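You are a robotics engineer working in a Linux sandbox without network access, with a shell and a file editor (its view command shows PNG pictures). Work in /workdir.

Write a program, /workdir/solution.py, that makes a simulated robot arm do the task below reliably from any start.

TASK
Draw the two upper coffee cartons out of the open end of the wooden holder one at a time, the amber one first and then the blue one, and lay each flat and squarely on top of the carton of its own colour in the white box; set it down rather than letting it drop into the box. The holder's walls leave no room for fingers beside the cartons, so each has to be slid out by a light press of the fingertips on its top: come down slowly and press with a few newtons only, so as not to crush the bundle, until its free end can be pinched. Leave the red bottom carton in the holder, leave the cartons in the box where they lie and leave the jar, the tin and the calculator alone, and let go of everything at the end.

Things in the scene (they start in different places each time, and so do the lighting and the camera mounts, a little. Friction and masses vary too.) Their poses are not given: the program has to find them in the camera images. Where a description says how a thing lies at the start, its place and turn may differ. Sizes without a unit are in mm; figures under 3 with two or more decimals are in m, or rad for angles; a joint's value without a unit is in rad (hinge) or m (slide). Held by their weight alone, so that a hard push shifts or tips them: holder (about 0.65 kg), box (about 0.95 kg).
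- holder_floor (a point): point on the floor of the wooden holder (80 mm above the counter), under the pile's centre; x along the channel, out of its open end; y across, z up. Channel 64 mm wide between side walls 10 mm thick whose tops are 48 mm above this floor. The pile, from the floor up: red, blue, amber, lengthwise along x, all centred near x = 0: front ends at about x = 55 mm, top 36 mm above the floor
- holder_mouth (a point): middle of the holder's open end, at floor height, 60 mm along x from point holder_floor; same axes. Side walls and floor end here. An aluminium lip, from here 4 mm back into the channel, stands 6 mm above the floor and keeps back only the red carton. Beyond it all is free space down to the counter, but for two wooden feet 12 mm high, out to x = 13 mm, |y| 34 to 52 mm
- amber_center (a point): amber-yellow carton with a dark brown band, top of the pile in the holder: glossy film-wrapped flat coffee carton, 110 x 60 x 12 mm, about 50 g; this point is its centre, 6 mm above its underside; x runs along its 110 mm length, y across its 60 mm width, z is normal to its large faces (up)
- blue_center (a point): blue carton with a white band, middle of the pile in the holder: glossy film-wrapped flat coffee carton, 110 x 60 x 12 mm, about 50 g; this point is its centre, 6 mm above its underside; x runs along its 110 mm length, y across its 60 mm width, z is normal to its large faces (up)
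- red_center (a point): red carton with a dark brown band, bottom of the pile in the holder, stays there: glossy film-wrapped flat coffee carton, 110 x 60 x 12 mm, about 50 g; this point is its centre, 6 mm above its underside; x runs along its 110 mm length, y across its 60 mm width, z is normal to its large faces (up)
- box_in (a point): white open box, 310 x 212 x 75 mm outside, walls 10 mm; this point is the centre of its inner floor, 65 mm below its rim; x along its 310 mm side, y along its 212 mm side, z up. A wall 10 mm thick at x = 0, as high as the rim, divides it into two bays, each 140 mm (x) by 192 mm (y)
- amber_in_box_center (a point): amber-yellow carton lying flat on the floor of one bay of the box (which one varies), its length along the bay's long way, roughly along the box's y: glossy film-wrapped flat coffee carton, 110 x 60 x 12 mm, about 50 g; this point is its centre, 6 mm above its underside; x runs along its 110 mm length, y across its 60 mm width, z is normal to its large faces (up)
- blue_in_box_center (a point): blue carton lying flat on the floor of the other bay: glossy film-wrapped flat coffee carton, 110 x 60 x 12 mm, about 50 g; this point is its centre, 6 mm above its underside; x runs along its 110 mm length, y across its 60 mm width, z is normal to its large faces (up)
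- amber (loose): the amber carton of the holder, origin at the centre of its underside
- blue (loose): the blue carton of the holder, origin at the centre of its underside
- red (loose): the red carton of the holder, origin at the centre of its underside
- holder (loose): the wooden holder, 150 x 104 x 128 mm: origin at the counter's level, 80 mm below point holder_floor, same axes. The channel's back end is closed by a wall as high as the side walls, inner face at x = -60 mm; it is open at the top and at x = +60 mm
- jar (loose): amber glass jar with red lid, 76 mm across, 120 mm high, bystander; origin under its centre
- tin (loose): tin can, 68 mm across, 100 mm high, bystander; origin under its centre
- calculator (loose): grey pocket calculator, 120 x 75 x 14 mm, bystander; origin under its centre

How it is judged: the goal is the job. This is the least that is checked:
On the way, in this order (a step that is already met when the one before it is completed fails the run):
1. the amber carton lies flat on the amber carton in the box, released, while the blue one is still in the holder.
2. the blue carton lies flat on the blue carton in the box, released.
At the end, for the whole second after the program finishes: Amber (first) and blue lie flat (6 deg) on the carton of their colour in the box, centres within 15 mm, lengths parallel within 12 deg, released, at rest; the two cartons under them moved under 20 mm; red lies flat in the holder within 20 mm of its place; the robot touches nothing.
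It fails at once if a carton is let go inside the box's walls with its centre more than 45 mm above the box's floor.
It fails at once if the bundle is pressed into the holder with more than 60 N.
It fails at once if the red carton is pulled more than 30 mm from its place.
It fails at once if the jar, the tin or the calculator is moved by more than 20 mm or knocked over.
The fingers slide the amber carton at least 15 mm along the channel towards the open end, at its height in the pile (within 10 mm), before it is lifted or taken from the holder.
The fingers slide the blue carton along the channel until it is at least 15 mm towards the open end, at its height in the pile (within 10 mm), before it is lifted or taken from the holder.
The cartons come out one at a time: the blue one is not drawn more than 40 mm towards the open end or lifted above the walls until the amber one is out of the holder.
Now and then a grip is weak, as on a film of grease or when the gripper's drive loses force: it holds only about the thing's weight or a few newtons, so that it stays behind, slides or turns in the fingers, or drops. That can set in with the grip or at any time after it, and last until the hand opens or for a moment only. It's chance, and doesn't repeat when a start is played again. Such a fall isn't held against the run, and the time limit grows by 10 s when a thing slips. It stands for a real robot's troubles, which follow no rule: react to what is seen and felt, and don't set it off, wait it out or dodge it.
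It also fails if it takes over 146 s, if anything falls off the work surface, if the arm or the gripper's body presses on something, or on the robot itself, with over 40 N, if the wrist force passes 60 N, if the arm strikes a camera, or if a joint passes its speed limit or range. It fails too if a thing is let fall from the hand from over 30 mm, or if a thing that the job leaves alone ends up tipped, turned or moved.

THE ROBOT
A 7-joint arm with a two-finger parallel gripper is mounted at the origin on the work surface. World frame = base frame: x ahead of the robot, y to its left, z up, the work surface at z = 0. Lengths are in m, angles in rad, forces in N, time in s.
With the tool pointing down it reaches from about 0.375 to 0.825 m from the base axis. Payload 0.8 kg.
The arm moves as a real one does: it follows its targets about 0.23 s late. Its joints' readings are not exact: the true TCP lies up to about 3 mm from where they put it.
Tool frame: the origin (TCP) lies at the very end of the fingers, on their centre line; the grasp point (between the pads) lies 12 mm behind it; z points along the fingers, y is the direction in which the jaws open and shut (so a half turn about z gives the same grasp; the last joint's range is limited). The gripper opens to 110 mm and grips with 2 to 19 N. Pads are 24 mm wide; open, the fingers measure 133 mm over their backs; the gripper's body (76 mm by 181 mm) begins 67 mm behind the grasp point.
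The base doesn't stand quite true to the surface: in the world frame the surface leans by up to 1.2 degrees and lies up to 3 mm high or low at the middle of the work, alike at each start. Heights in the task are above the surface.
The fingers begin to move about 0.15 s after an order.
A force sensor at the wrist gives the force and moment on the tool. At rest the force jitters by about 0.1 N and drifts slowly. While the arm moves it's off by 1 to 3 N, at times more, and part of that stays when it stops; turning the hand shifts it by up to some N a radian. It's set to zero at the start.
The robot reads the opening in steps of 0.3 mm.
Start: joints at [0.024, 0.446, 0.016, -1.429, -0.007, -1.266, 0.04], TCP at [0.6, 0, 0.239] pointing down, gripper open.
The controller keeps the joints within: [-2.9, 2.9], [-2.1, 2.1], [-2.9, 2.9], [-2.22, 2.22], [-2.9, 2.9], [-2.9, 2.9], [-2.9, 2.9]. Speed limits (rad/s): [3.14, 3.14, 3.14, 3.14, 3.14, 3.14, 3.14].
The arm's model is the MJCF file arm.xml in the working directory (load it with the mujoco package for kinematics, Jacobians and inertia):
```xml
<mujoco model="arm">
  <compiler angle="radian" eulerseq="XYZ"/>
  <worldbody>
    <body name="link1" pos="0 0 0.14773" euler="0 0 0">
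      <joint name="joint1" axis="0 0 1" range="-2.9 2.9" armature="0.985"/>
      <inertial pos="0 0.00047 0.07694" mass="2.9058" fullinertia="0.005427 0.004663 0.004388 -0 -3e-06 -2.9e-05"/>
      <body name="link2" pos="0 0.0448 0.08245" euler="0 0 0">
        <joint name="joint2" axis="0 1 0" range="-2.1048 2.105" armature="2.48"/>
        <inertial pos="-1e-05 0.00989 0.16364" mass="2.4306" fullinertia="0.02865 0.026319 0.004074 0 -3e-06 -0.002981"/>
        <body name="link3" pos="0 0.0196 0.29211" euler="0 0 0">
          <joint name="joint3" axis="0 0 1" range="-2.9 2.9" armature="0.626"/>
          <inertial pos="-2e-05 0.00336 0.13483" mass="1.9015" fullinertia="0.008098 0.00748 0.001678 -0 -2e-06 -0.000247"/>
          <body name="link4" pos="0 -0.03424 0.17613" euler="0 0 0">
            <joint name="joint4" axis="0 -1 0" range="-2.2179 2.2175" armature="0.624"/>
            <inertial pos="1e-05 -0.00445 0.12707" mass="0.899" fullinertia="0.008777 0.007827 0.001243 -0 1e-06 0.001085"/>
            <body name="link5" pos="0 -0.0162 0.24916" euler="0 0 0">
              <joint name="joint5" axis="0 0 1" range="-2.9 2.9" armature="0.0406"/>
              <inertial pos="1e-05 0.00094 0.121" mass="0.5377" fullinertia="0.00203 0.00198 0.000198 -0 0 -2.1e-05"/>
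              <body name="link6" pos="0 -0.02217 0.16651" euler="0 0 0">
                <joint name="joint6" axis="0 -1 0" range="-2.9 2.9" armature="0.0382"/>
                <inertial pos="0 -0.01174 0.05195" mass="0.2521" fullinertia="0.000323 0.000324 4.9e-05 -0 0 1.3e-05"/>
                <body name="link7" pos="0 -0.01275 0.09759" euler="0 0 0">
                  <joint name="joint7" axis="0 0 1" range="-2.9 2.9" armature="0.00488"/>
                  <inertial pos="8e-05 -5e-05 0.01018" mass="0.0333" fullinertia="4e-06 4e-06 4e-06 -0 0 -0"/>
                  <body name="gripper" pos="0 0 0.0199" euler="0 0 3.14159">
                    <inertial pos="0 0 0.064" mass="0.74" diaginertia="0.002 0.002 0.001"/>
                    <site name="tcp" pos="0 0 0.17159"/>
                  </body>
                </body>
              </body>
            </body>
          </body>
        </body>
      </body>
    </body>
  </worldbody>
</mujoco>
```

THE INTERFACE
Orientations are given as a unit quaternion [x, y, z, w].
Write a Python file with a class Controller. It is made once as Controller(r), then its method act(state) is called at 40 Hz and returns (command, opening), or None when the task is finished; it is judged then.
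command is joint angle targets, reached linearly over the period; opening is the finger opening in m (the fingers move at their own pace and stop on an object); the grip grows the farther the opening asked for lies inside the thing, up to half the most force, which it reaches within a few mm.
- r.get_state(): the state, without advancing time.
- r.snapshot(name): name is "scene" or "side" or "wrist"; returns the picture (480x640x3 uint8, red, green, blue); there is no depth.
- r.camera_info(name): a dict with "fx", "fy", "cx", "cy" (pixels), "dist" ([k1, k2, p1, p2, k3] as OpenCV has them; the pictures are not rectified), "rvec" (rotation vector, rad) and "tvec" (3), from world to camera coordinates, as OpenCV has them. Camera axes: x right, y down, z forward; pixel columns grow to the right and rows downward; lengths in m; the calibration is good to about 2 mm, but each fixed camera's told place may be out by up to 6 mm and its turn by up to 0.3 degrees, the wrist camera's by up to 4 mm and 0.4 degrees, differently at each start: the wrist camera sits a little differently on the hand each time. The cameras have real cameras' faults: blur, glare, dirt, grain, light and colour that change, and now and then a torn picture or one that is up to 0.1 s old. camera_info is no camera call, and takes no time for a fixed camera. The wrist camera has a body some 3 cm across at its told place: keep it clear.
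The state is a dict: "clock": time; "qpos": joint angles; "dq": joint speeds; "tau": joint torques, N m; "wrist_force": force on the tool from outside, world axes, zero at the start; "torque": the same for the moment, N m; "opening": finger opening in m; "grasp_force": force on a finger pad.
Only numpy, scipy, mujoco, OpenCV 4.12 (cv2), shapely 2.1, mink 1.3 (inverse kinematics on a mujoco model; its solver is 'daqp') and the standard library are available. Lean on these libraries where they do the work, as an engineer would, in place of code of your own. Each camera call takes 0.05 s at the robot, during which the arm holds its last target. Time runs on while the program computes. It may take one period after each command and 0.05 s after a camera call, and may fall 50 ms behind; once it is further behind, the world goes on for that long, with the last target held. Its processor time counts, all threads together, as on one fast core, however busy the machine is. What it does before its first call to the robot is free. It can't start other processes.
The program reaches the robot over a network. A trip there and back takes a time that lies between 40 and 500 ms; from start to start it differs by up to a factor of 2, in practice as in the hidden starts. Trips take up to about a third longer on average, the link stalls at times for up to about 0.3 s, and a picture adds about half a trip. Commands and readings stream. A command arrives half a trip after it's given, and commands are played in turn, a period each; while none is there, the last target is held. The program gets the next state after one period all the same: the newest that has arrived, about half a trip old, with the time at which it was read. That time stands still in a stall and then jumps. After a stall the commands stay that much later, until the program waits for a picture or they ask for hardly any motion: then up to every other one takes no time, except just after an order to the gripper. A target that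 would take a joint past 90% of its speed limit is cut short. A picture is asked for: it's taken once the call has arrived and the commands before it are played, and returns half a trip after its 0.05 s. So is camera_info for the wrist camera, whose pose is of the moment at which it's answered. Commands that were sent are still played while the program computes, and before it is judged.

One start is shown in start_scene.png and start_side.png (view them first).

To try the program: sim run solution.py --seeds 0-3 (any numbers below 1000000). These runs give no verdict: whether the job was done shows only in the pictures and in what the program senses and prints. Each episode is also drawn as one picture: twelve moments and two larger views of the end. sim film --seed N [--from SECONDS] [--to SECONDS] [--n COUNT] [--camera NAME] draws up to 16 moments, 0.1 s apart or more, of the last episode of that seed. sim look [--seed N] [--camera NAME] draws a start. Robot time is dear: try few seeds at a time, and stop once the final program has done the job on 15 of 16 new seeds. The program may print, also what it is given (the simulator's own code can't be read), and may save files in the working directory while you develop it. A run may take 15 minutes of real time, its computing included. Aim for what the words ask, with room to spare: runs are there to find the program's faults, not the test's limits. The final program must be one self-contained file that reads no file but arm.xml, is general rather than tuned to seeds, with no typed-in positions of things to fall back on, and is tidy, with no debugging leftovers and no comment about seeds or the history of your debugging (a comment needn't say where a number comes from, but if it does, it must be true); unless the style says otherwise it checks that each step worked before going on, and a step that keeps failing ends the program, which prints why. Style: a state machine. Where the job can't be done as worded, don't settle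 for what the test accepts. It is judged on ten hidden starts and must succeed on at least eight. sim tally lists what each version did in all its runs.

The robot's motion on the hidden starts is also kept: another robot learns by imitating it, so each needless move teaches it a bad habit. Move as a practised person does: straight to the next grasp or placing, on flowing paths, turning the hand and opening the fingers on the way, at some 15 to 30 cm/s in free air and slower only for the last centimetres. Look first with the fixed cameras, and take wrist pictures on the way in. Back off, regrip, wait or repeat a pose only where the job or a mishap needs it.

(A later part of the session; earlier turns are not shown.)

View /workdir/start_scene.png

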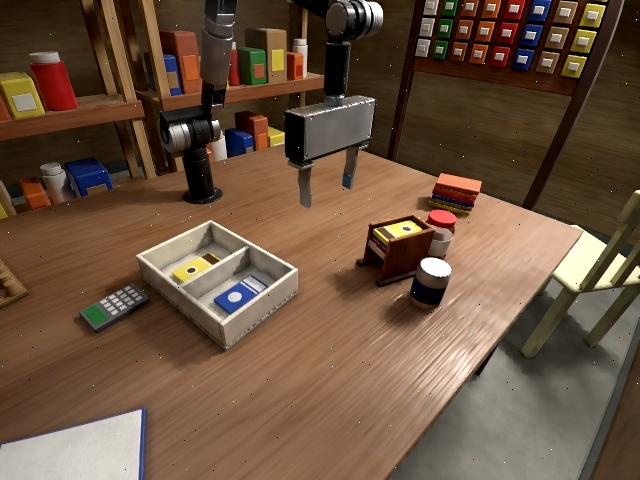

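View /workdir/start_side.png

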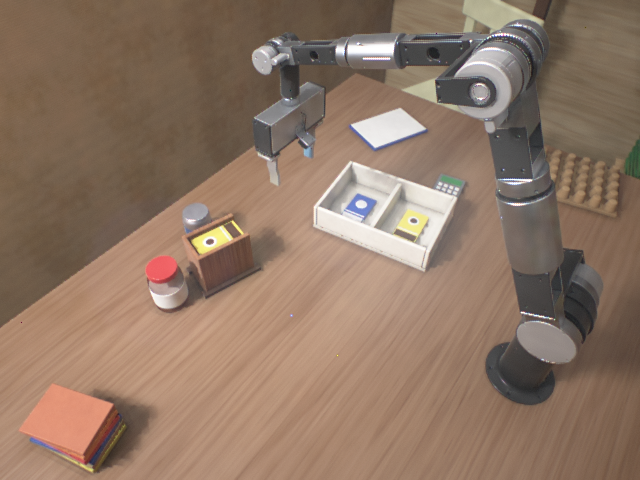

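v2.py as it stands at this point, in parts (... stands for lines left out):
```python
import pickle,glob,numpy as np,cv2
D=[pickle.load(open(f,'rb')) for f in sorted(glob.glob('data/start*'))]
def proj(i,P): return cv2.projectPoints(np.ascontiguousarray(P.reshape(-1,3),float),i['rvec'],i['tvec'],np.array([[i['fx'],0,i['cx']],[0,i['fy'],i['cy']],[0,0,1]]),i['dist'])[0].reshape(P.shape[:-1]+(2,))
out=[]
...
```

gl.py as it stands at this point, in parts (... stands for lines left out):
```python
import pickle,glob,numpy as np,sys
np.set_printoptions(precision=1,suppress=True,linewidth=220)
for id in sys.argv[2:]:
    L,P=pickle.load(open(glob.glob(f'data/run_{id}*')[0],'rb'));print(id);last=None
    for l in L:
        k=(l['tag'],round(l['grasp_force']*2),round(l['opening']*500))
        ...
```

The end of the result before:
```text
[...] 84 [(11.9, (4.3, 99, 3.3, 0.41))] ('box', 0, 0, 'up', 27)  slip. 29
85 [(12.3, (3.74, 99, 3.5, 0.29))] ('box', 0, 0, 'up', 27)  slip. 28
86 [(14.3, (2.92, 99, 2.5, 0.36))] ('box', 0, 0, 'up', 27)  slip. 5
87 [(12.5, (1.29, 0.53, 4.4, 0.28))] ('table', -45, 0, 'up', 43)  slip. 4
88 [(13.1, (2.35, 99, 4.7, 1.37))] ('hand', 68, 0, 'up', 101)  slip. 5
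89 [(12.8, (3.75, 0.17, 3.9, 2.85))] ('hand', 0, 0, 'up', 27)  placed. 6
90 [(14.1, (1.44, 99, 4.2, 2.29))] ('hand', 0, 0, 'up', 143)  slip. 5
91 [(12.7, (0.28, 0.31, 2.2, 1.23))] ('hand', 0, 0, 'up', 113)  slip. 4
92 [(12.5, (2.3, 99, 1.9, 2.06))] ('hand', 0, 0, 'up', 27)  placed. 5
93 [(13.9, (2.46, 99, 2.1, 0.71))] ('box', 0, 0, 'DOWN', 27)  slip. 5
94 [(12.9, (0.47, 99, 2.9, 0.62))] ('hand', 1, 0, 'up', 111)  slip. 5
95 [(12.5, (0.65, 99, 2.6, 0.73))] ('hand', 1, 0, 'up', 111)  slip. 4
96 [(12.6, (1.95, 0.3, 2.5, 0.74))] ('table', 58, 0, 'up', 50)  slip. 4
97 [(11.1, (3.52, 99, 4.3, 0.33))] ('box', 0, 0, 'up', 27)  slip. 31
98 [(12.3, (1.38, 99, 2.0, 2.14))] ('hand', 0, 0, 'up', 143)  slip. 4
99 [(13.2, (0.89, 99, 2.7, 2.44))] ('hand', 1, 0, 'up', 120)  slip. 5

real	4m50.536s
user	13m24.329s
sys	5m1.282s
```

```bash
cd /workdir; cp solution.py v1.py; python - <<'E'
s=open('solution.py').read()
def rep(a,b,cnt=1):
    global s
    assert a in s,a
    s=s.replace(a,b)
rep("from scipy.optimize import least_squares","from scipy.optimize import differential_evolution, least_squares")
a=s.index("# Cartons and their print.");b=s.index("class Failure")
s=s[:a]+'''# Cartons and their print. TINT mixes red, green and blue into a measure of a carton's colour.
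LENGTH, WIDTH, THICK = 0.110, 0.060, 0.012
BAND, STRIPE, PRINT_HALF_WIDTH = (0.0263, 0.0483), (0.0171, 0.0214), 0.0282
DISC_X, DISC_RADIUS = -0.0205, 0.0150
TINT = {"amber": (-1.0, 2.0, -1.0), "blue": (-1.0, 0.0, 1.0)}
LEAST_TINT = {"amber": 0.12, "blue": 0.20}

# Holder and box. Blocks are (x, y, z) ranges in the thing's own frame, on the counter.
PILE_TOP, WALL_TOP, MOUTH_X = 0.116, 0.128, 0.060
DEPTH_IN_PILE = {"amber": 0.0, "blue": THICK}
BOX_FLOOR, BOX_RIM = 0.010, 0.075
HOLDER_BLOCKS = [((-0.070, 0.060), y, (0, WALL_TOP)) for y in ((-0.042, -0.032), (0.032, 0.042))] + [
    ((-0.070, 0.060), (-0.042, 0.042), (0, 0.092)), ((-0.077, 0.073), (-0.052, 0.052), (0, 0.012))]
BOX_OUTLINE = ((-0.155, 0.155), (-0.106, 0.106), (0, BOX_RIM))
BOX_WALLS = [((x - 0.005, x + 0.005), (-0.106, 0.106), (0, BOX_RIM)) for x in (-0.150, 0.0, 0.150)] + [
    ((-0.155, 0.155), (y - 0.005, y + 0.005), (0, BOX_RIM)) for y in (-0.101, 0.101)]
CARTON_BLOCK = ((-LENGTH / 2, LENGTH / 2), (-WIDTH / 2, WIDTH / 2), (-THICK, 0))
BYSTANDER_BLOCK = ((-0.048, 0.048), (-0.048, 0.048), (0, 0.122))

# Handling. Places along the channel are measured from the pile's centre.
PRESS_X, SLID_X, PINCH_X = -0.025, 0.040, 0.077
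LEAST_SLID_X, LAST_BORNE_X = 0.031, 0.048
PRESS_DEPTH, PINCH_DEPTH = 0.0005, 0.010
WIDE, NARROW, GRIP, SHUT = 0.090, 0.072, 0.050, 0.0
FIRM_FORCE = 6.5
CARRY_HEIGHT, SEARCH_HEIGHT = 0.140, 0.160
TRIES = 5


'''+s[b:]
rep('''

# ---------------------------------------------------------------- vision
''','''

def corners(block):
    return np.array([(x, y, z) for x in block[0] for y in block[1] for z in block[2]], float)


def pitched_about(point, angle):
    return frame(point, pitch=angle) @ shift(*-np.asarray(point))


def distance(points, pose, block):
    """Signed distance from the nearest of the points to a block."""
    low, high = np.transpose(block)
    local = apply(np.linalg.inv(pose), points)
    beyond = np.maximum(low - local, local - high)
    return np.min(np.linalg.norm(beyond.clip(0), axis=1) + beyond.max(axis=1).clip(max=0))


def finger_blocks(opening):
    """Tips and shanks of the fingers, in the hand's frame."""
    half = opening / 2
    return [((-0.012, 0.012), sorted((side * half, side * (half + thickness))), heights)
            for side in (-1, 1) for thickness, heights in ((0.009, (0, 0.025)), (0.012, (0.025, 0.080)))]


CORNERS = corners(CARTON_BLOCK)
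MIDDLE = shift(z=-THICK / 2)
SYMMETRIES = [MIDDLE @ frame(yaw=yaw, roll=roll) @ np.linalg.inv(MIDDLE) for roll in (0, np.pi) for yaw in (0, np.pi)]
TURNED_OVER = SYMMETRIES[2]
PIVOT = np.array([0, 0, 0.005])


# ---------------------------------------------------------------- vision
''')
rep('''    """An undistorted picture with the pose of its camera."""

    def __init__(self, picture, info, pose):
''','''    """An undistorted picture with the pose of its camera and the point sets known to block its sight."""

    def __init__(self, picture, info, pose, blind=()):
        self.blind = blind
''')
rep('''    def rectify(self''','''    def cover(self, image, points, value):
        """Paints over the convex hull of points, if these lie in front of the camera."""
        if apply(self.matrix, points)[:, 2].min() > 0.01:
            cv2.fillConvexPoly(image, cv2.convexHull(np.int32(self.project(points).round())), value)

    def evidence(self, colour):
        """From 1 where a carton's colour shows to -1 where it does not; 0 where the view is blocked."""
        strength = self.tint[colour] / (self.rgb.max(axis=2) + np.float32(20)) / LEAST_TINT[colour]
        evidence = np.clip(1.5 * (strength - 1), -1, 1)
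        if colour == "amber":
            evidence[self.rgb[..., 0] < 0.8 * self.rgb[..., 1]] = -1
        for points in self.blind:
            self.cover(evidence, points, 0)
        return evidence

    def rectify(self''')
rep('''    cell, plane = 0.004, shift(0.58, 0, height)
''','''    cell, plane = 0.004, at_height(WORKSPACE, height)
''')
rep('''            cv2.fillConvexPoly(tint, np.int32(cv2.convexHull(np.float32(view.project(apply(pose, CORNERS))))), 0)
        maps.append(view.rectify(tint, plane, (0.38, 0.58), cell))''','''            view.cover(tint, apply(pose, CORNERS), 0)
        maps.append(view.rectify(tint, plane, WORKSPACE_HALF_SIZE, cell))''')
rep('''TOOL_IN_HAND = np.diag([1.0, -1.0, -1.0, 1.0])
''','''TOOL_IN_HAND = np.diag([1.0, -1.0, -1.0, 1.0])
''')
rep('''PIVOT = np.array([0, 0, 0.005])
''','''PIVOT = np.array([0, 0, 0.005])
WORKSPACE, WORKSPACE_HALF_SIZE = shift(0.58), (0.38, 0.54)
''')
rep('''def search_near(''','''def search_patch(views, images, heights):
    """Place within reach, at one of the heights, where the images are brightest together."""
    cell, found = 0.005, []
    for height in heights:
        plane = at_height(WORKSPACE, height)
        total = sum(view.rectify(image, plane, WORKSPACE_HALF_SIZE, cell) for view, image in zip(views, images))
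        score, offset = peak(cv2.GaussianBlur(total, (0, 0), 0.025 / cell), cell)
        found.append((score, plane @ offset))
    return max(found, key=lambda item: item[0])[1]


def search_bystanders(views, blue_twin):
    """Places of the jar, by its red lid, and of the tin, by its blue label."""
    reds = [(-view.tint["amber"] - 40).clip(0) for view in views]
    blues = [view.tint["blue"].clip(0) for view in views]
    for view, blue in zip(views, blues):
        view.cover(blue, apply(at_height(blue_twin, 0), corners(((-0.1, 0.1), (-0.08, 0.08), (0, BOX_RIM)))), 0)
    return [at_height(search_patch(views, images, [height]), 0) for images, height in ((reds, 0.115), (blues, 0.040))]


def search_near(''')
rep("CORNERS = np.array([(x, y, z) for x in (-LENGTH / 2, LENGTH / 2) for y in (-WIDTH / 2, WIDTH / 2) for z in (-THICK, 0)])\n","")
rep('''    return np.linalg.inv(pose) if share > 0.5 else None
''','''    return np.linalg.inv(pose) if share > 0.5 else None


def fit_box(view, guess):
    """Pose of the box from its pale outline on the wood; the guess if too little of that shows."""
    points, image = corners(BOX_OUTLINE), view.tint["blue"]
    if apply(view.matrix @ guess, points)[:, 2].min() < 0.01:
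        return guess
    hull = points[cv2.convexHull(np.float32(view.project(apply(guess, points))), returnPoints=False).ravel()]
    edges = np.vstack([edge(a, b, 2 + int(np.linalg.norm(b - a) / 0.01)) for a, b in zip(hull, np.roll(hull, -1, 0))])
    edges = edges[np.all(abs(view.project(apply(guess, edges[:, :3])) - (320, 230)) < (310, 220), axis=1)]
    if len(edges) < 15:
        return guess
    soft = cv2.GaussianBlur(image, (0, 0), 2.5)

    def cost(step):
        pose = guess @ frame((*step[:2], 0), step[2])
        return np.sum((step / (0.02, 0.02, 0.15)) ** 2) * 0.2 - edge_slopes(view, soft, pose, edges, 0)[2].clip(-4, 4).mean()

    step = differential_evolution(cost, [(-0.025, 0.025)] * 2 + [(-0.2, 0.2)], maxiter=25, seed=0, polish=False).x
    share, pose = fit_edges(view, image, guess @ frame((*step[:2], 0), step[2]), edges,
                            np.array([0.004, 0.004, 1e-5, 1e-5, 1e-5, 0.03]))
    return pose if share > 0.3 else guess


class Silhouettes:
    """Finds a carton in any attitude by how well its outline and print explain its colour in several views."""

    FACES = CORNERS[[[0, 1, 3, 2], [4, 6, 7, 5], [0, 4, 5, 1], [2, 3, 7, 6], [0, 2, 6, 4], [1, 5, 7, 3]]]
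    MARKS = np.array([[(a, -PRINT_HALF_WIDTH, 0), (b, -PRINT_HALF_WIDTH, 0), (b, PRINT_HALF_WIDTH, 0),
                       (a, PRINT_HALF_WIDTH, 0)] for a, b in (BAND, STRIPE)]
                     + [np.array([(-1, -1, 0), (1, -1, 0), (1, 1, 0), (-1, 1, 0)]) * 0.88 * DISC_RADIUS + (DISC_X, 0, 0)])

    def __init__(self, views, colour, twin, bystanders):
        self.views, self.unexplained, self.row_sums = views, [], []
        for view in views:
            evidence, known = view.evidence(colour), np.zeros(view.rgb.shape[:2], np.float32)
            view.cover(known, apply(twin, CORNERS), 1)
            for mark in self.MARKS:
                view.cover(known, apply(twin, mark), 0)
            for place in bystanders:
                view.cover(known, apply(place, corners(BYSTANDER_BLOCK)), 1)
            self.unexplained.append(evidence * (1 - known))
            self.row_sums.append([np.pad(image.cumsum(axis=1), ((1, 1), (1, 0)))
                                  for image in (self.unexplained[-1], evidence)])

    @staticmethod
    def sum_inside(view, row_sums, poses, quads, samples):
        """Image sum within each quad of each pose, by Green's theorem; 0 for quads that face away."""
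        rays = np.einsum("nij,qkj->nqki", view.matrix @ poses, np.insert(quads, 3, 1, axis=-1), optimize=True)
        start = np.float32(rays[..., :2] / rays[..., 2:].clip(0.01))
        side = np.roll(start, -1, axis=2) - start
        along = np.float32((np.arange(samples)[:, None] + 0.5) / samples)
        grid = start[..., None, :] + along * side[..., None, :] + np.float32((0.5, 1))
        sums = cv2.remap(row_sums, grid.reshape(len(poses), -1, 2), None, cv2.INTER_LINEAR,
                         borderMode=cv2.BORDER_REPLICATE).reshape(grid.shape[:-1]).mean(axis=-1)
        facing = np.sum((start[..., 0] + side[..., 0] / 2) * side[..., 1], axis=-1) < 0
        return -np.sum(sums * side[..., 1], axis=-1) * facing

    def scores(self, poses):
        """Pixels explained by each pose, for each of the carton's four symmetries."""
        marks = np.vstack([apply(symmetry, self.MARKS) for symmetry in SYMMETRIES])
        total = 0
        for view, (unexplained, evidence) in zip(self.views, self.row_sums):
            total = total + self.sum_inside(view, unexplained, poses, self.FACES, 10).sum(axis=1, keepdims=True)
            total = total - self.sum_inside(view, evidence, poses, marks, 3).reshape(len(poses), 4, -1).sum(axis=2)
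        return total

    def fit(self, origin, bounds):
        """Best pose within bounds on the middle's place and on yaw, pitch and roll, in the frame of origin."""
        def poses_at(values):
            poses = np.tile(np.eye(4), (values.shape[1], 1, 1))
            poses[:, :3, 3] = values[:3].T
            poses[:, :3, :3] = Rotation.from_euler("ZYX", values[3:].T).as_matrix()
            return origin @ poses @ np.linalg.inv(MIDDLE)

        best = differential_evolution(lambda values: -self.scores(poses_at(values)).max(axis=1), bounds,
                                      strategy="randtobest1bin", popsize=25, maxiter=120, recombination=0.9,
                                      tol=0.002, seed=0, polish=False, vectorized=True, updating="deferred")
        poses = poses_at(best.x[:, None])
        return -best.fun, poses[0] @ SYMMETRIES[np.argmax(self.scores(poses))]

    def search(self, place):
        bounds = [(-0.05, 0.05), (-0.05, 0.05), (0.003, PILE_TOP + 0.01), (-1.8, 1.8), (-1.6, 1.6), (-1.6, 1.6)]
        return self.fit(shift(*place[:2, 3]), bounds)


def sharpen(view, colour, pose):
    """The pose refined on the print's edges, if these show."""
    slack = np.array([0.004, 0.004, 0.004, 0.06, 0.06, 0.06])
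    share, refined = fit_edges(view, view.tint[colour], pose, PRINT_EDGES, slack)
    return refined if share > 0.65 else pose


# ---------------------------------------------------------------- picking up a fallen carton

def hand_points(opening):
    """Points on the fingers, the gripper's body and the wrist camera, in the hand's frame."""
    blocks = finger_blocks(opening) + [((-0.038, 0.038), (-0.091, 0.091), (0.079, 0.079)),
                                       ((0.062, 0.102), (-0.024, 0.016), (0.130, 0.130))]
    axes = [[np.linspace(a, b, 1 + int(np.ceil((b - a) / 0.0125))) for a, b in block] for block in blocks]
    return np.vstack([corners(block) for block in axes])


def plan_grasp(carton, obstacles, grounds, yaw_now):
    """Hand pose, opening and clearance of the best pinch across a carton's width, or None."""
    middle = carton @ MIDDLE
    plans = []
    for jaws in (middle[:3, 1], -middle[:3, 1]):
        yaw, roll = np.arctan2(-jaws[0], jaws[1]), np.arcsin(jaws[2])
        if abs(roll) > 0.7 or abs(yaw - np.arctan2(middle[1, 3], middle[0, 3])) > 2.6:
            continue
        for pitch in (0.0, -0.25, 0.25, -0.5, 0.5):
            attitude = frame(yaw=yaw, roll=roll) @ frame(pitch=pitch)
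            slope = attitude[:3, 2] @ middle[:3, 0]
            ideal = 0.0 if abs(slope) < 0.4 else 0.045 * np.sign(slope)
            for along in np.arange(-0.045, 0.046, 0.015):
                hand = shift(*apply(middle, (along, 0, 0))) @ attitude @ shift(z=THICK / 2 - PINCH_DEPTH)
                for opening in (0.080, 0.068):
                    points = apply(hand, hand_points(opening))
                    if min(distance(points, *ground) for ground in grounds) < -0.001:
                        continue
                    way_in = np.vstack([points + height * hand[:3, 2] for height in (0, 0.04, 0.08)])
                    clearance = min(distance(way_in, *obstacle) for obstacle in obstacles)
                    merit = (min(clearance, 0.012) - 0.12 * abs(along - ideal) - 0.004 * abs(pitch)
                             - 0.006 * abs(slope) - 0.002 * abs(yaw - yaw_now) + 0.2 * opening)
                    if clearance > 0.001:
                        plans.append((merit, hand, opening, clearance))
    return max(plans, key=lambda plan: plan[0])[1:] if plans else None
''')
a=s.index("class Controller:")
s=s[:a]+'''class Controller:
    """State machine. A state is a generator that yields once a period and returns the next state.

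    survey, then for each carton:  approach, press, slide, inspect, pinch, draw, carry, aim, set_down, release
    after a weak grip:             check_grip, put_back, regrip
    after a fall or a bad stack:   find_loose, nudge, pick_up
    """

    def __init__(self, robot):
        self.arm = Arm()
        self.robot = robot
        self.state = robot.get_state()
        self.arm.start(self.state["qpos"])
        self.colour = "amber"
        self.visits = Counter()
        self.wrist_info = self.mount = self.delay = None
        self.pile = None            # where the top carton lay at the start
        self.twins = {}             # the cartons that lay in the box at the start
        self.aimed_at = set()       # twins seen from close by
        self.box = None
        self.bystanders = []
        self.carton = None          # the carton being worked on, as last seen
        self.held = None            # the same in the hand's frame, while it is pinched
        self.least_force = FIRM_FORCE
        self.machine = self.run()

    def act(self, state):
        self.state = state
        try:
            next(self.machine)
        except StopIteration:
            return None
        return self.arm.command()

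    def run(self):
        step = self.survey
        try:
            while step:
                self.visits[self.colour, step.__name__] += 1
                if self.visits[self.colour, step.__name__] > TRIES:
                    raise Failure(f"step '{step.__name__}' keeps failing")
                step = yield from step()
            print("Both cartons are stacked in the box.")
        except Failure as reason:
            print(f"Stopped at the {self.colour} carton: {reason}.")
            yield from self.arm.brake()

    # ------------------------------------------------------------ sensing

    def hand(self):
        return self.arm.hand(self.state["qpos"])

    def fixed_views(self):
        infos = {name: self.robot.camera_info(name) for name in ("scene", "side")}
        return [View(self.robot.snapshot(name), info, camera_pose(info)) for name, info in infos.items()]

    def wrist_view(self):
        picture = self.robot.snapshot("wrist")
        self.state = self.robot.get_state()
        hand = self.hand()
        blind = [apply(hand, corners(block)) for block in finger_blocks(self.state["opening"])]
        return View(picture, self.wrist_info, hand @ self.mount, blind)

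    def look(self, find=lambda view: view):
        """Lets the arm settle and returns what find makes of a wrist picture; a bad one is retaken."""
        yield from self.play()
        yield from self.wait(0.35)
        result = find(self.wrist_view())
        return find(self.wrist_view()) if result is None else result

    def silhouettes(self, views):
        return Silhouettes(views, self.colour, self.twins[self.colour], self.bystanders)

    def gripping(self):
        return abs(self.state["opening"] - WIDTH) < 0.004

    def gripping_firmly(self):
        return self.gripping() and self.state["grasp_force"] > FIRM_FORCE

    def grip_changed(self):
        return not self.gripping() or self.state["grasp_force"] < self.least_force

    def measure_held(self, view):
        """Updates how the carton sits in the fingers, where it can slide and swing about the jaws' axis."""
        hand = self.hand()
        slack = np.array([0.003, 0.0005, 0.002, 0.002, 0.06, 0.002])
        share, pose = fit_edges(view, view.tint[self.colour], hand @ self.held, PRINT_EDGES, slack)
        if share < 0.7:
            bounds = [(-0.06, 0.06), (0, 0), (-0.06, 0.03), (0, 0), (-1.7, 1.7), (0, 0)]
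            _, rough = self.silhouettes([view]).fit(hand, bounds)
            share, pose = fit_edges(view, view.tint[self.colour], rough, PRINT_EDGES, slack)
            pose = pose if share > 0.5 else rough
        self.held, self.carton = between(hand, pose), pose
        self.least_force = FIRM_FORCE if self.gripping_firmly() else 0.0

    def channel_place(self):
        """How far the carton has come along the channel; infinite once it has left the holder."""
        x, y, z = between(self.pile, self.carton)[:3, 3]
        inside = -0.015 < x < MOUTH_X + LENGTH / 2 + 0.008 and abs(y) < 0.012
        return x if inside and abs(z + DEPTH_IN_PILE[self.colour]) < 0.025 else np.inf

    def stacked(self):
        offset = between(self.twins[self.colour], self.carton @ MIDDLE)
        return (np.hypot(*offset[:2, 3]) < 0.009 and abs(offset[2, 3] - THICK / 2) < 0.007
                and abs(wrap(heading(offset), np.pi)) < 0.12 and abs(offset[2, 2]) > 0.99)

    # ------------------------------------------------------------ moving

    def wait(self, seconds, until=lambda: False):
        for _ in range(round(seconds / PERIOD)):
            if until():
                return True
            yield
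        return until()

    def play(self, share=1.0, unless=lambda: False):
        """Runs until the newest stroke has used this share of its time; False if it was broken off."""
        while self.arm.progress() < share:
            if unless():
                yield from self.arm.brake()
                return False
            yield
        return True

    def go(self, pose, share=1.0, speed=0.25, unless=lambda: False):
        self.arm.move(pose, speed)
        return (yield from self.play(share, unless))

    def rise(self, height, share, unless=lambda: False):
        if self.arm.goal[2] > height - 0.003:
            return True
        return (yield from self.go(at_height(self.arm.goal_pose(), height), share, unless=unless))

    def creep_down(self, touching, overrun, lowest, drift=(0, 0)):
        """Sinks so slowly that the target is only overrun past the touch when that is reported."""
        clock = None
        while not touching():
            if self.arm.goal[2] < lowest:
                return False
            if self.state["clock"] != clock:
                self.arm.goal[:3] += np.r_[drift, -1] * overrun / self.delay * PERIOD
            clock = self.state["clock"]
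            yield
        return True

    def land_fingertips(self, spot, way, gap):
        """Rests the shut fingertips lightly on a spot, to drag it a given way; False if nothing is there.

        The landing slants in or out from the base as the drag will: a joint that reversed
        in contact would add its friction to the press.
        """
        outward = spot[:2, 3] / np.linalg.norm(spot[:2, 3])
        drift = 1.2 * outward * np.sign(outward @ way[:2])
        yield from self.go(shift(*-drift * 0.010, 0.010) @ spot, share=0.55, speed=0.1)
        yield from self.go(shift(*-drift * gap, gap) @ spot, share=0.8, speed=0.04)
        if not (yield from self.creep_down(lambda: self.state["grasp_force"] > 0.2, 0.0009, spot[2, 3] - 0.008, drift)):
            return False
        touch = self.hand()[:3, 3]
        if self.arm.goal[2] > touch[2] - PRESS_DEPTH:
            yield from self.go(at_height(self.arm.goal_pose(), touch[2] - PRESS_DEPTH), share=0.6)
        self.touch = frame(touch, heading(spot))
        return True

    def drag(self, way):
        yield from self.go(shift(*way[:2], -PRESS_DEPTH) @ self.touch, speed=0.05)

    def close_fingers(self):
        yield from self.wait(0.1)
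        self.arm.opening, self.least_force = GRIP, FIRM_FORCE
        return (yield from self.wait(self.delay + 0.7, until=self.gripping_firmly))

    def levelled(self):
        """The carton's swing in the fingers, and its pose in the hand once it has been laid level."""
        held = self.held if self.held[2, 2] > -0.25 else self.held @ TURNED_OVER
        swing = np.arctan2(held[0, 2], held[2, 2])
        level = pitched_about(PIVOT, -swing) @ held
        return swing, frame((level[0, 3], 0, level[2, 3]), np.pi * (level[0, 0] < 0))

    def placing_pose(self):
        """Hand pose that leaves the held carton on its twin, whichever way round is nearer."""
        on_top, level = self.twins[self.colour] @ shift(z=THICK), self.levelled()[1]
        poses = [on_top @ symmetry @ np.linalg.inv(level) for symmetry in SYMMETRIES[:2]]
        return min(poses, key=lambda pose: abs(heading(pose) - self.arm.goal[3]))

    # ------------------------------------------------------------ states of the job

    def survey(self):
        """Finds everything with the fixed cameras and calibrates the wrist camera on the finger pads."""
        yield
        views = self.fixed_views()
        found = {colour: search_table(views, colour, BOX_FLOOR + THICK) for colour in TINT}
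        self.twins = {colour: pose for colour, (_, pose) in found.items()}
        pile_score, self.pile = search_table(views, "amber", PILE_TOP, known=[self.twins["amber"]])
        if min(pile_score, *(score for score, _ in found.values())) < 0.35:
            return self.survey
        self.carton = self.pile
        self.bystanders = search_bystanders(views, self.twins["blue"])

        picture = self.robot.snapshot("wrist")
        asked = self.robot.get_state()["clock"]
        self.wrist_info = self.robot.camera_info("wrist")
        self.state = self.robot.get_state()
        self.delay = np.clip(self.state["clock"] - asked, 0.15, 0.7) + ARM_LAG
        told = between(self.hand(), camera_pose(self.wrist_info))
        error = mount_error(View(picture, self.wrist_info, told), self.state["opening"])
        if error is None:
            return self.survey
        self.mount = error @ told
        self.refine_twins(View(picture, self.wrist_info, self.hand() @ self.mount))
        return self.approach

    def refine_twins(self, view):
        """Improves the twins' poses where they are in full view, and places the box around them."""
        for colour, guess in self.twins.items():
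            pose = locate(view, colour, guess, least_share=0.75)
            self.twins[colour] = guess if pose is None else pose
        a, b = (twin[:3, 3] for twin in self.twins.values())
        self.box = frame((a + b) / 2 - (0, 0, BOX_FLOOR + THICK), np.arctan2(*(a - b)[1::-1]))

    def approach(self):
        """Brings the shut fingers over the rear of the carton and looks at it."""
        height = self.pile[2, 3] + 0.045
        yield from self.rise(height, share=0.2 if self.arm.goal[2] > BOX_RIM + 0.028 else 0.6)
        self.arm.opening = SHUT
        self.arm.move(at_height(self.carton @ shift(PRESS_X), height))
        first = self.visits["amber", "press"] == 0
        found = yield from self.look(lambda view: locate(view, self.colour, self.carton, 0.025, 0.005 if first else 1e-4))
        if found is None:
            raise Failure("it is not to be seen in the holder")
        self.carton = found
        if first:
            self.pile = found
        return self.press

    def slide_way(self):
        return self.carton[:3, 0] * (SLID_X + 0.001 - self.channel_place())

    def press(self):
        """Comes down until the fingertips rest on the carton, which also gives its exact height."""
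        gap = 0.0022 if self.touch is None else 0.0014
        if not (yield from self.land_fingertips(self.carton @ shift(PRESS_X), self.slide_way(), gap)):
            return self.approach
        self.carton = at_height(self.carton, self.touch[2, 3])
        self.pile = at_height(self.pile, self.touch[2, 3] + DEPTH_IN_PILE[self.colour])
        return self.slide

    def slide(self):
        """Drags the carton until its end stands out of the mouth."""
        way = self.slide_way()
        yield from self.drag(way)
        self.carton = shift(*way * 0.6) @ self.carton
        return self.inspect

    def inspect(self):
        """Opens the fingers over the mouth and checks that enough of the carton stands out."""
        height = self.pile[2, 3] + WALL_TOP - PILE_TOP + 0.012
        yield from self.rise(height, share=0.5)
        self.arm.opening = WIDE
        self.arm.move(at_height(self.pile @ shift(PINCH_X), height))
        guess = self.pile @ shift(self.channel_place(), 0, -DEPTH_IN_PILE[self.colour])
        found = yield from self.look(lambda view: locate(view, self.colour, guess, 0.030, 1e-4))
        if found is None:
            return self.find_loose
        self.carton = found
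        return self.pinch if self.channel_place() > LEAST_SLID_X else self.approach

    def pinch(self):
        """Takes the free end between the pads."""
        self.held = shift(self.channel_place() - PINCH_X, 0, PINCH_DEPTH)
        yield from self.go(self.carton @ np.linalg.inv(self.held), speed=0.12)
        return self.draw if (yield from self.close_fingers()) else self.regrip

    def draw(self):
        """Eases the carton off the pile and draws it out of the mouth."""
        least_height = self.pile[2, 3] - DEPTH_IN_PILE[self.colour] - PINCH_DEPTH + 0.004
        eased = at_height(self.arm.goal_pose(), max(self.arm.goal[2], least_height))
        out = eased @ shift(MOUTH_X + LENGTH / 2 + 0.012 - self.channel_place())
        for pose, share in ((eased, 0.5), (out, 0.6)):
            if not (yield from self.go(pose, share, speed=0.15, unless=self.grip_changed)):
                return self.check_grip
        return self.carry

    def carry(self):
        """Takes the carton over the box and stops short of its twin, so that the twin stays in view."""
        points = apply(self.held, CORNERS)
        height = max(CARRY_HEIGHT, BOX_RIM + 0.020 - points[:, 2].min())
        short = 0.050 + 0.8 * max(0.0, points[:, 0].max() - 0.020)
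        lowest = apply(self.arm.goal_pose(), points)[:, 2].min()
        if not (yield from self.rise(height, 0.3 if lowest > BOX_RIM + 0.010 else 0.75, unless=self.grip_changed)):
            return self.check_grip
        if not (yield from self.go(at_height(self.placing_pose() @ shift(-short), height), unless=self.grip_changed)):
            return self.check_grip
        return self.aim

    def aim(self):
        """Looks at the twin and at how the carton sits in the fingers."""
        view = yield from self.look()
        if not self.gripping():
            return self.find_loose
        twin = locate(view, self.colour, self.twins[self.colour])
        if twin is not None:
            self.twins[self.colour] = twin
            self.aimed_at.add(self.colour)
        elif self.colour not in self.aimed_at and self.visits[self.colour, "aim"] == 1:
            return self.aim
        self.measure_held(view)
        return self.set_down

    def way_down(self, place):
        """Hand poses down to the place. A swung carton lands on its low end and is hinged down about that."""
        swing, level = self.levelled()
        if abs(swing) < 0.1:
            return [place]
        hinge = level[:3, 3] + (np.sign(swing) * LENGTH / 2, 0, -THICK)
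        first = min(abs(swing) + 0.2, np.pi / 2)
        poses = []
        for angle in np.sign(swing) * np.linspace(first, 0, 2 + int(first / 0.3)):
            inset = 0.014 * np.clip(angle / 0.5, -1, 1)
            poses.append(place @ shift(*apply(pitched_about(hinge, angle), PIVOT) - PIVOT - (inset, 0, 0)))
        return poses

    def set_down(self):
        """Lowers the carton until its twin bears it."""
        place = self.placing_pose()
        place = at_height(place, max(place[2, 3], self.twins[self.colour][2, 3]))
        first, *arc = [pose @ shift(z=0.003) for pose in self.way_down(place)]
        over = at_height(first, max(first[2, 3], self.arm.goal[2] - 0.020))
        for pose, share, speed in ((over, 0.45, 0.25), (first, 0.9, 0.13)):
            if not (yield from self.go(pose, share, speed, unless=self.grip_changed)):
                return self.check_grip
        for pose in arc:
            if not (yield from self.go(pose, 0.6, 0.06, unless=lambda: not self.gripping())):
                return self.find_loose
        free = []

        def touching():
            near, force = self.hand()[2, 3] < place[2, 3] + 0.0035, self.state["wrist_force"][2]
            if not near or not free:
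                free.append(force)
            return force > np.median(free[-16:]) + (1.3 if near else 7.0) or not self.gripping()

        touched = yield from self.creep_down(touching, 0.0018, place[2, 3] - 0.008)
        if not self.gripping():
            return self.find_loose
        if self.hand()[2, 3] > place[2, 3] + 0.012 or not touched:
            yield from self.arm.brake()
            return self.check_grip
        return self.release

    def release(self):
        """Lets go, rises out of the box and checks the stack."""
        self.arm.opening = NARROW
        yield from self.wait(0.2)
        expected = self.placing_pose() @ self.levelled()[1]
        self.arm.move(at_height(self.arm.goal_pose(), BOX_RIM + 0.035))
        self.carton = yield from self.look(lambda view: locate(view, self.colour, expected))
        return self.next_carton() if self.carton is not None and self.stacked() else self.find_loose

    def next_carton(self):
        if self.colour == "blue":
            return None
        self.colour, self.carton = "blue", self.pile @ shift(z=-THICK)
        return self.approach

    # ------------------------------------------------------------ states after a mishap

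    def check_grip(self):
        """The grip has weakened or let go: sees what became of the carton."""
        view = yield from self.look()
        if not self.gripping():
            return self.find_loose
        self.measure_held(view)
        place = self.channel_place()
        if not self.gripping_firmly():
            if place < LAST_BORNE_X:
                return self.regrip
            if place < LENGTH - 0.005 and not self.visits[self.colour, "put_back"]:
                return self.put_back
        return self.draw if np.isfinite(place) else self.carry

    def put_back(self):
        """Pushes a weakly held carton back until the pile bears it, so that it can be taken afresh."""
        pinch = self.pile @ shift(PINCH_X, between(self.pile, self.hand())[1, 3],
                                  0.002 - DEPTH_IN_PILE[self.colour] - PINCH_DEPTH)
        pinch = frame(pinch[:3, 3], self.arm.goal[3])
        yield from self.go(at_height(self.arm.goal_pose(), pinch[2, 3] + 0.003), share=0.3, speed=0.1)
        yield from self.go(pinch, speed=0.1)
        return self.check_grip

    def regrip(self):
        """Lets go of a carton that the pile still bears."""
        self.arm.opening = WIDE
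        yield from self.wait(0.3)
        return self.inspect

    def find_loose(self):
        """Finds a carton that is out of the hand: roughly with all cameras, then from above it."""
        yield from self.rise(CARRY_HEIGHT, share=1.0)
        self.arm.opening = WIDE
        views = [(yield from self.look())] + self.fixed_views()
        finder = self.silhouettes(views)
        place = search_patch(views, [image.clip(0) for image in finder.unexplained], (0.015, 0.05, 0.08, 0.11))
        _, self.carton = finder.search(place)
        if self.channel_place() < MOUTH_X and self.visits[self.colour, "find_loose"] < 3:
            return self.inspect

        middle = self.carton @ MIDDLE
        yaw = self.arm.goal[3] + wrap(np.arctan2(-middle[0, 1], middle[1, 1]) - self.arm.goal[3], np.pi)
        yaw = wrap(yaw, np.pi) if abs(yaw) > 2.3 else yaw
        self.arm.move(frame((*middle[:2, 3], SEARCH_HEIGHT), yaw) @ shift(-0.035))
        close = yield from self.look()
        pixels, pose = self.silhouettes(views + [close]).search(middle)
        if pixels < 600:
            return self.find_loose
        self.carton = sharpen(close, self.colour, pose)
        if self.colour in self.aimed_at and self.stacked():
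            return self.next_carton()
        self.box = fit_box(close, fit_box(views[0], self.box))
        return self.pick_up

    def surroundings(self):
        """Poses and blocks of what the hand must keep clear of, and of what a fallen carton may lie on."""
        holder = self.pile @ shift(z=-PILE_TOP)
        obstacles = ([(self.box, wall) for wall in BOX_WALLS] + [(holder, block) for block in HOLDER_BLOCKS]
                     + [(place, BYSTANDER_BLOCK) for place in self.bystanders])
        counter = min(holder[2, 3], self.box[2, 3], apply(self.carton, CORNERS)[:, 2].min())
        grounds = [(shift(z=counter), ((-2, 2), (-2, 2), (-1, 0))), (self.box, BOX_OUTLINE[:2] + ((0, BOX_FLOOR - 0.002),))]
        for colour, twin in self.twins.items():
            on_top = THICK if (colour, self.colour) == ("amber", "blue") else 0.0
            grounds.append((twin, CARTON_BLOCK[:2] + ((-THICK, on_top - 0.002),)))
        return obstacles, grounds

    def pick_up(self):
        """Pinches a fallen carton across its width where there is room for the hand."""
        plan = plan_grasp(self.carton, *self.surroundings(), self.arm.goal[3])
        if plan is None:
            return self.nudge
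        grasp, self.arm.opening, clearance = plan
        above = grasp @ shift(z=max(0.04, (CARRY_HEIGHT - grasp[2, 3]) / grasp[2, 2]))
        yield from self.go(above, share=0.9)
        rest = self.state["wrist_force"]
        blocked = lambda: np.linalg.norm(self.state["wrist_force"] - rest) > 8.0
        clear = yield from self.go(grasp @ shift(z=0.012), 0.8, 0.1 if clearance > 0.008 else 0.03, blocked)
        clear = clear and (yield from self.go(grasp, 1.0, 0.025, blocked))
        if clear and (yield from self.close_fingers()):
            self.held = between(grasp, self.carton)
            yield from self.go(above, share=0.6, speed=0.15)
            return self.carry
        self.arm.opening = plan[1]
        yield from self.wait(0.3)
        yield from self.go(above, share=0.9, speed=0.15)
        return self.find_loose

    def nudge(self):
        """Drags a fallen carton sideways, away from what leaves no room for a finger."""
        obstacles, _ = self.surroundings()
        top = self.carton if self.carton[2, 2] > 0 else self.carton @ TURNED_OVER
        if top[2, 2] < 0.85:
            raise Failure("it has fallen where the fingers cannot get around it")
        spot = frame(top[:3, 3], self.arm.goal[3] + wrap(heading(top) - self.arm.goal[3], np.pi))
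        spot = spot @ shift(z=0.012 * np.sqrt(1 - top[2, 2] ** 2))
        room = lambda way: min(distance(apply(shift(*way) @ top, CORNERS), *obstacle) for obstacle in obstacles)
        way = max((0.016 * spot[:3, 1], -0.016 * spot[:3, 1]), key=room)
        self.arm.opening = SHUT
        yield from self.go(at_height(spot, CARRY_HEIGHT))
        if (yield from self.land_fingertips(spot, way, 0.004)):
            yield from self.drag(way)
        return self.find_loose
'''
rep("import cv2\nimport mink","from collections import Counter\n\nimport cv2\nimport mink")
rep("        self.least_force = FIRM_FORCE\n        self.machine","        self.touch = None           # the hand's pose when the fingertips last landed\n        self.least_force = FIRM_FORCE\n        self.machine")
rep("reach=0.018, height_doubt=0.005):","reach=0.018, height_doubt=0.005, least_share=0.4):")
rep("share > 0.4 else None","share > least_share else None")
open('solution.py','w').write(s)
E
cat > t6.py <<'E'
from solution import *
import pickle,glob,time
np.set_printoptions(precision=0,suppress=True,linewidth=160)
def draw(im,v,T,blk,c):
    C=v.project(apply(T,corners(blk)))
    for i in range(8):
        for k in(1,2,4):
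            if i&k==0: cv2.line(im,tuple(np.int32(C[i])),tuple(np.int32(C[i|k])),c,1)
if __name__=='__main__':
  I=[]
  for f in sorted(glob.glob('data/start*')):
    d=pickle.load(open(f,'rb'));V=[View(d[c],d[c+'_info'],camera_pose(d[c+'_info'])) for c in('scene','side')]
    B=search_table(V,'blue',.022)[1];A=search_table(V,'amber',.022)[1];P=search_table(V,'amber',.116,[A])[1];by=search_bystanders(V,B)
    print([between(P,b)[:2,3]*1e3 for b in by]);im=V[1].rgb.copy()
    for b in by:draw(im,V[1],b,BYSTANDER_BLOCK,(0,255,0))
    I.append(im[120:400,40:400])
  cv2.imwrite('m.png',np.vstack([np.hstack(I[k:k+4]) for k in range(0,12,4)])[:,:,::-1])
E
python t6.py
cat > t7.py <<'E'
from t6 import *
I=[]
def mk(p):
    if p['name']!='wrist': return View(p['im'],p['info'],camera_pose(p['info']))
    return View(p['im'],p['info'],p['hand']@p['mount'],[apply(p['hand'],corners(b)) for b in finger_blocks(p['st']['opening'])])
for id in('17417925','17417923','17221802','17221919'):
    L,P=pickle.load(open(glob.glob(f'data/run_{id}*')[0],'rb'));V0=[mk(p) for p in P[:2]];by=search_bystanders(V0,P[-1]['twins']['blue'])
    for i,p in enumerate(P):
        if p['name']!='wrist':continue
        c=p['colour'];t=time.time()
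        if p['tag']=='dropped' or (p['tag']=='diagnose' and id=='17221802'):
            V=[mk(q) for q in P[i:i+3]];F=Silhouettes(V,c,p['twins'][c],by);pl=search_patch(V,[x.clip(0) for x in F.unexplained],(.015,.05,.08,.11));s,T=F.search(pl);T2=sharpen(V[0],c,T)
            a,b=(tw[:3,3] for tw in p['twins'].values());box=frame((a+b)/2-(0,0,.022),np.arctan2(*(a-b)[1::-1]));b2=fit_box(V[0],box)
            print(id,c,round(s),pl[:3,3]*1e3,*[np.r_[X[:3,3]*1e3,Rotation.from_matrix(X[:3,:3]).as_euler('ZYX',degrees=True)] for X in(T,T2)],round(time.time()-t,2));im=V[0].rgb.copy();draw(im,V[0],T2,CARTON_BLOCK,(255,0,0));draw(im,V[0],b2,BOX_OUTLINE,(0,255,0));I.append(im)
        elif (p['tag']=='hang' and (P[i+1]['name']!='wrist' or P[i+2]['name']!='wrist' and id=='17417923') and p['st']['opening']>.056) or p['tag']=='diagnose':
            v=mk(p);s,T=Silhouettes([v],c,p['twins'][c],by).fit(p['hand'],[(-0.06, 0.06), (0, 0), (-0.06, 0.03), (0, 0), (-1.7, 1.7), (0, 0)]);X=between(p['hand'],T)
            sh,T2=fit_edges(v,v.tint[c],T,PRINT_EDGES,np.array([0.003, 0.0005, 0.002, 0.002, 0.06, 0.002]))
            print(id,c,'held',round(s),sh,*[np.r_[X[:3,3]*1e3,Rotation.from_matrix(X[:3,:3]).as_euler('ZYX',degrees=True)] for X in(X,between(p['hand'],T2))],round(time.time()-t,2));im=v.rgb.copy();draw(im,v,T,CARTON_BLOCK,(255,0,0));I.append(im)
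I+=[I[0]*0]*(-len(I)%3);cv2.imwrite('m2.png',np.vstack([np.hstack(I[k:k+3]) for k in range(0,len(I),3)])[:,:,::-1])
E
python t7.py
```

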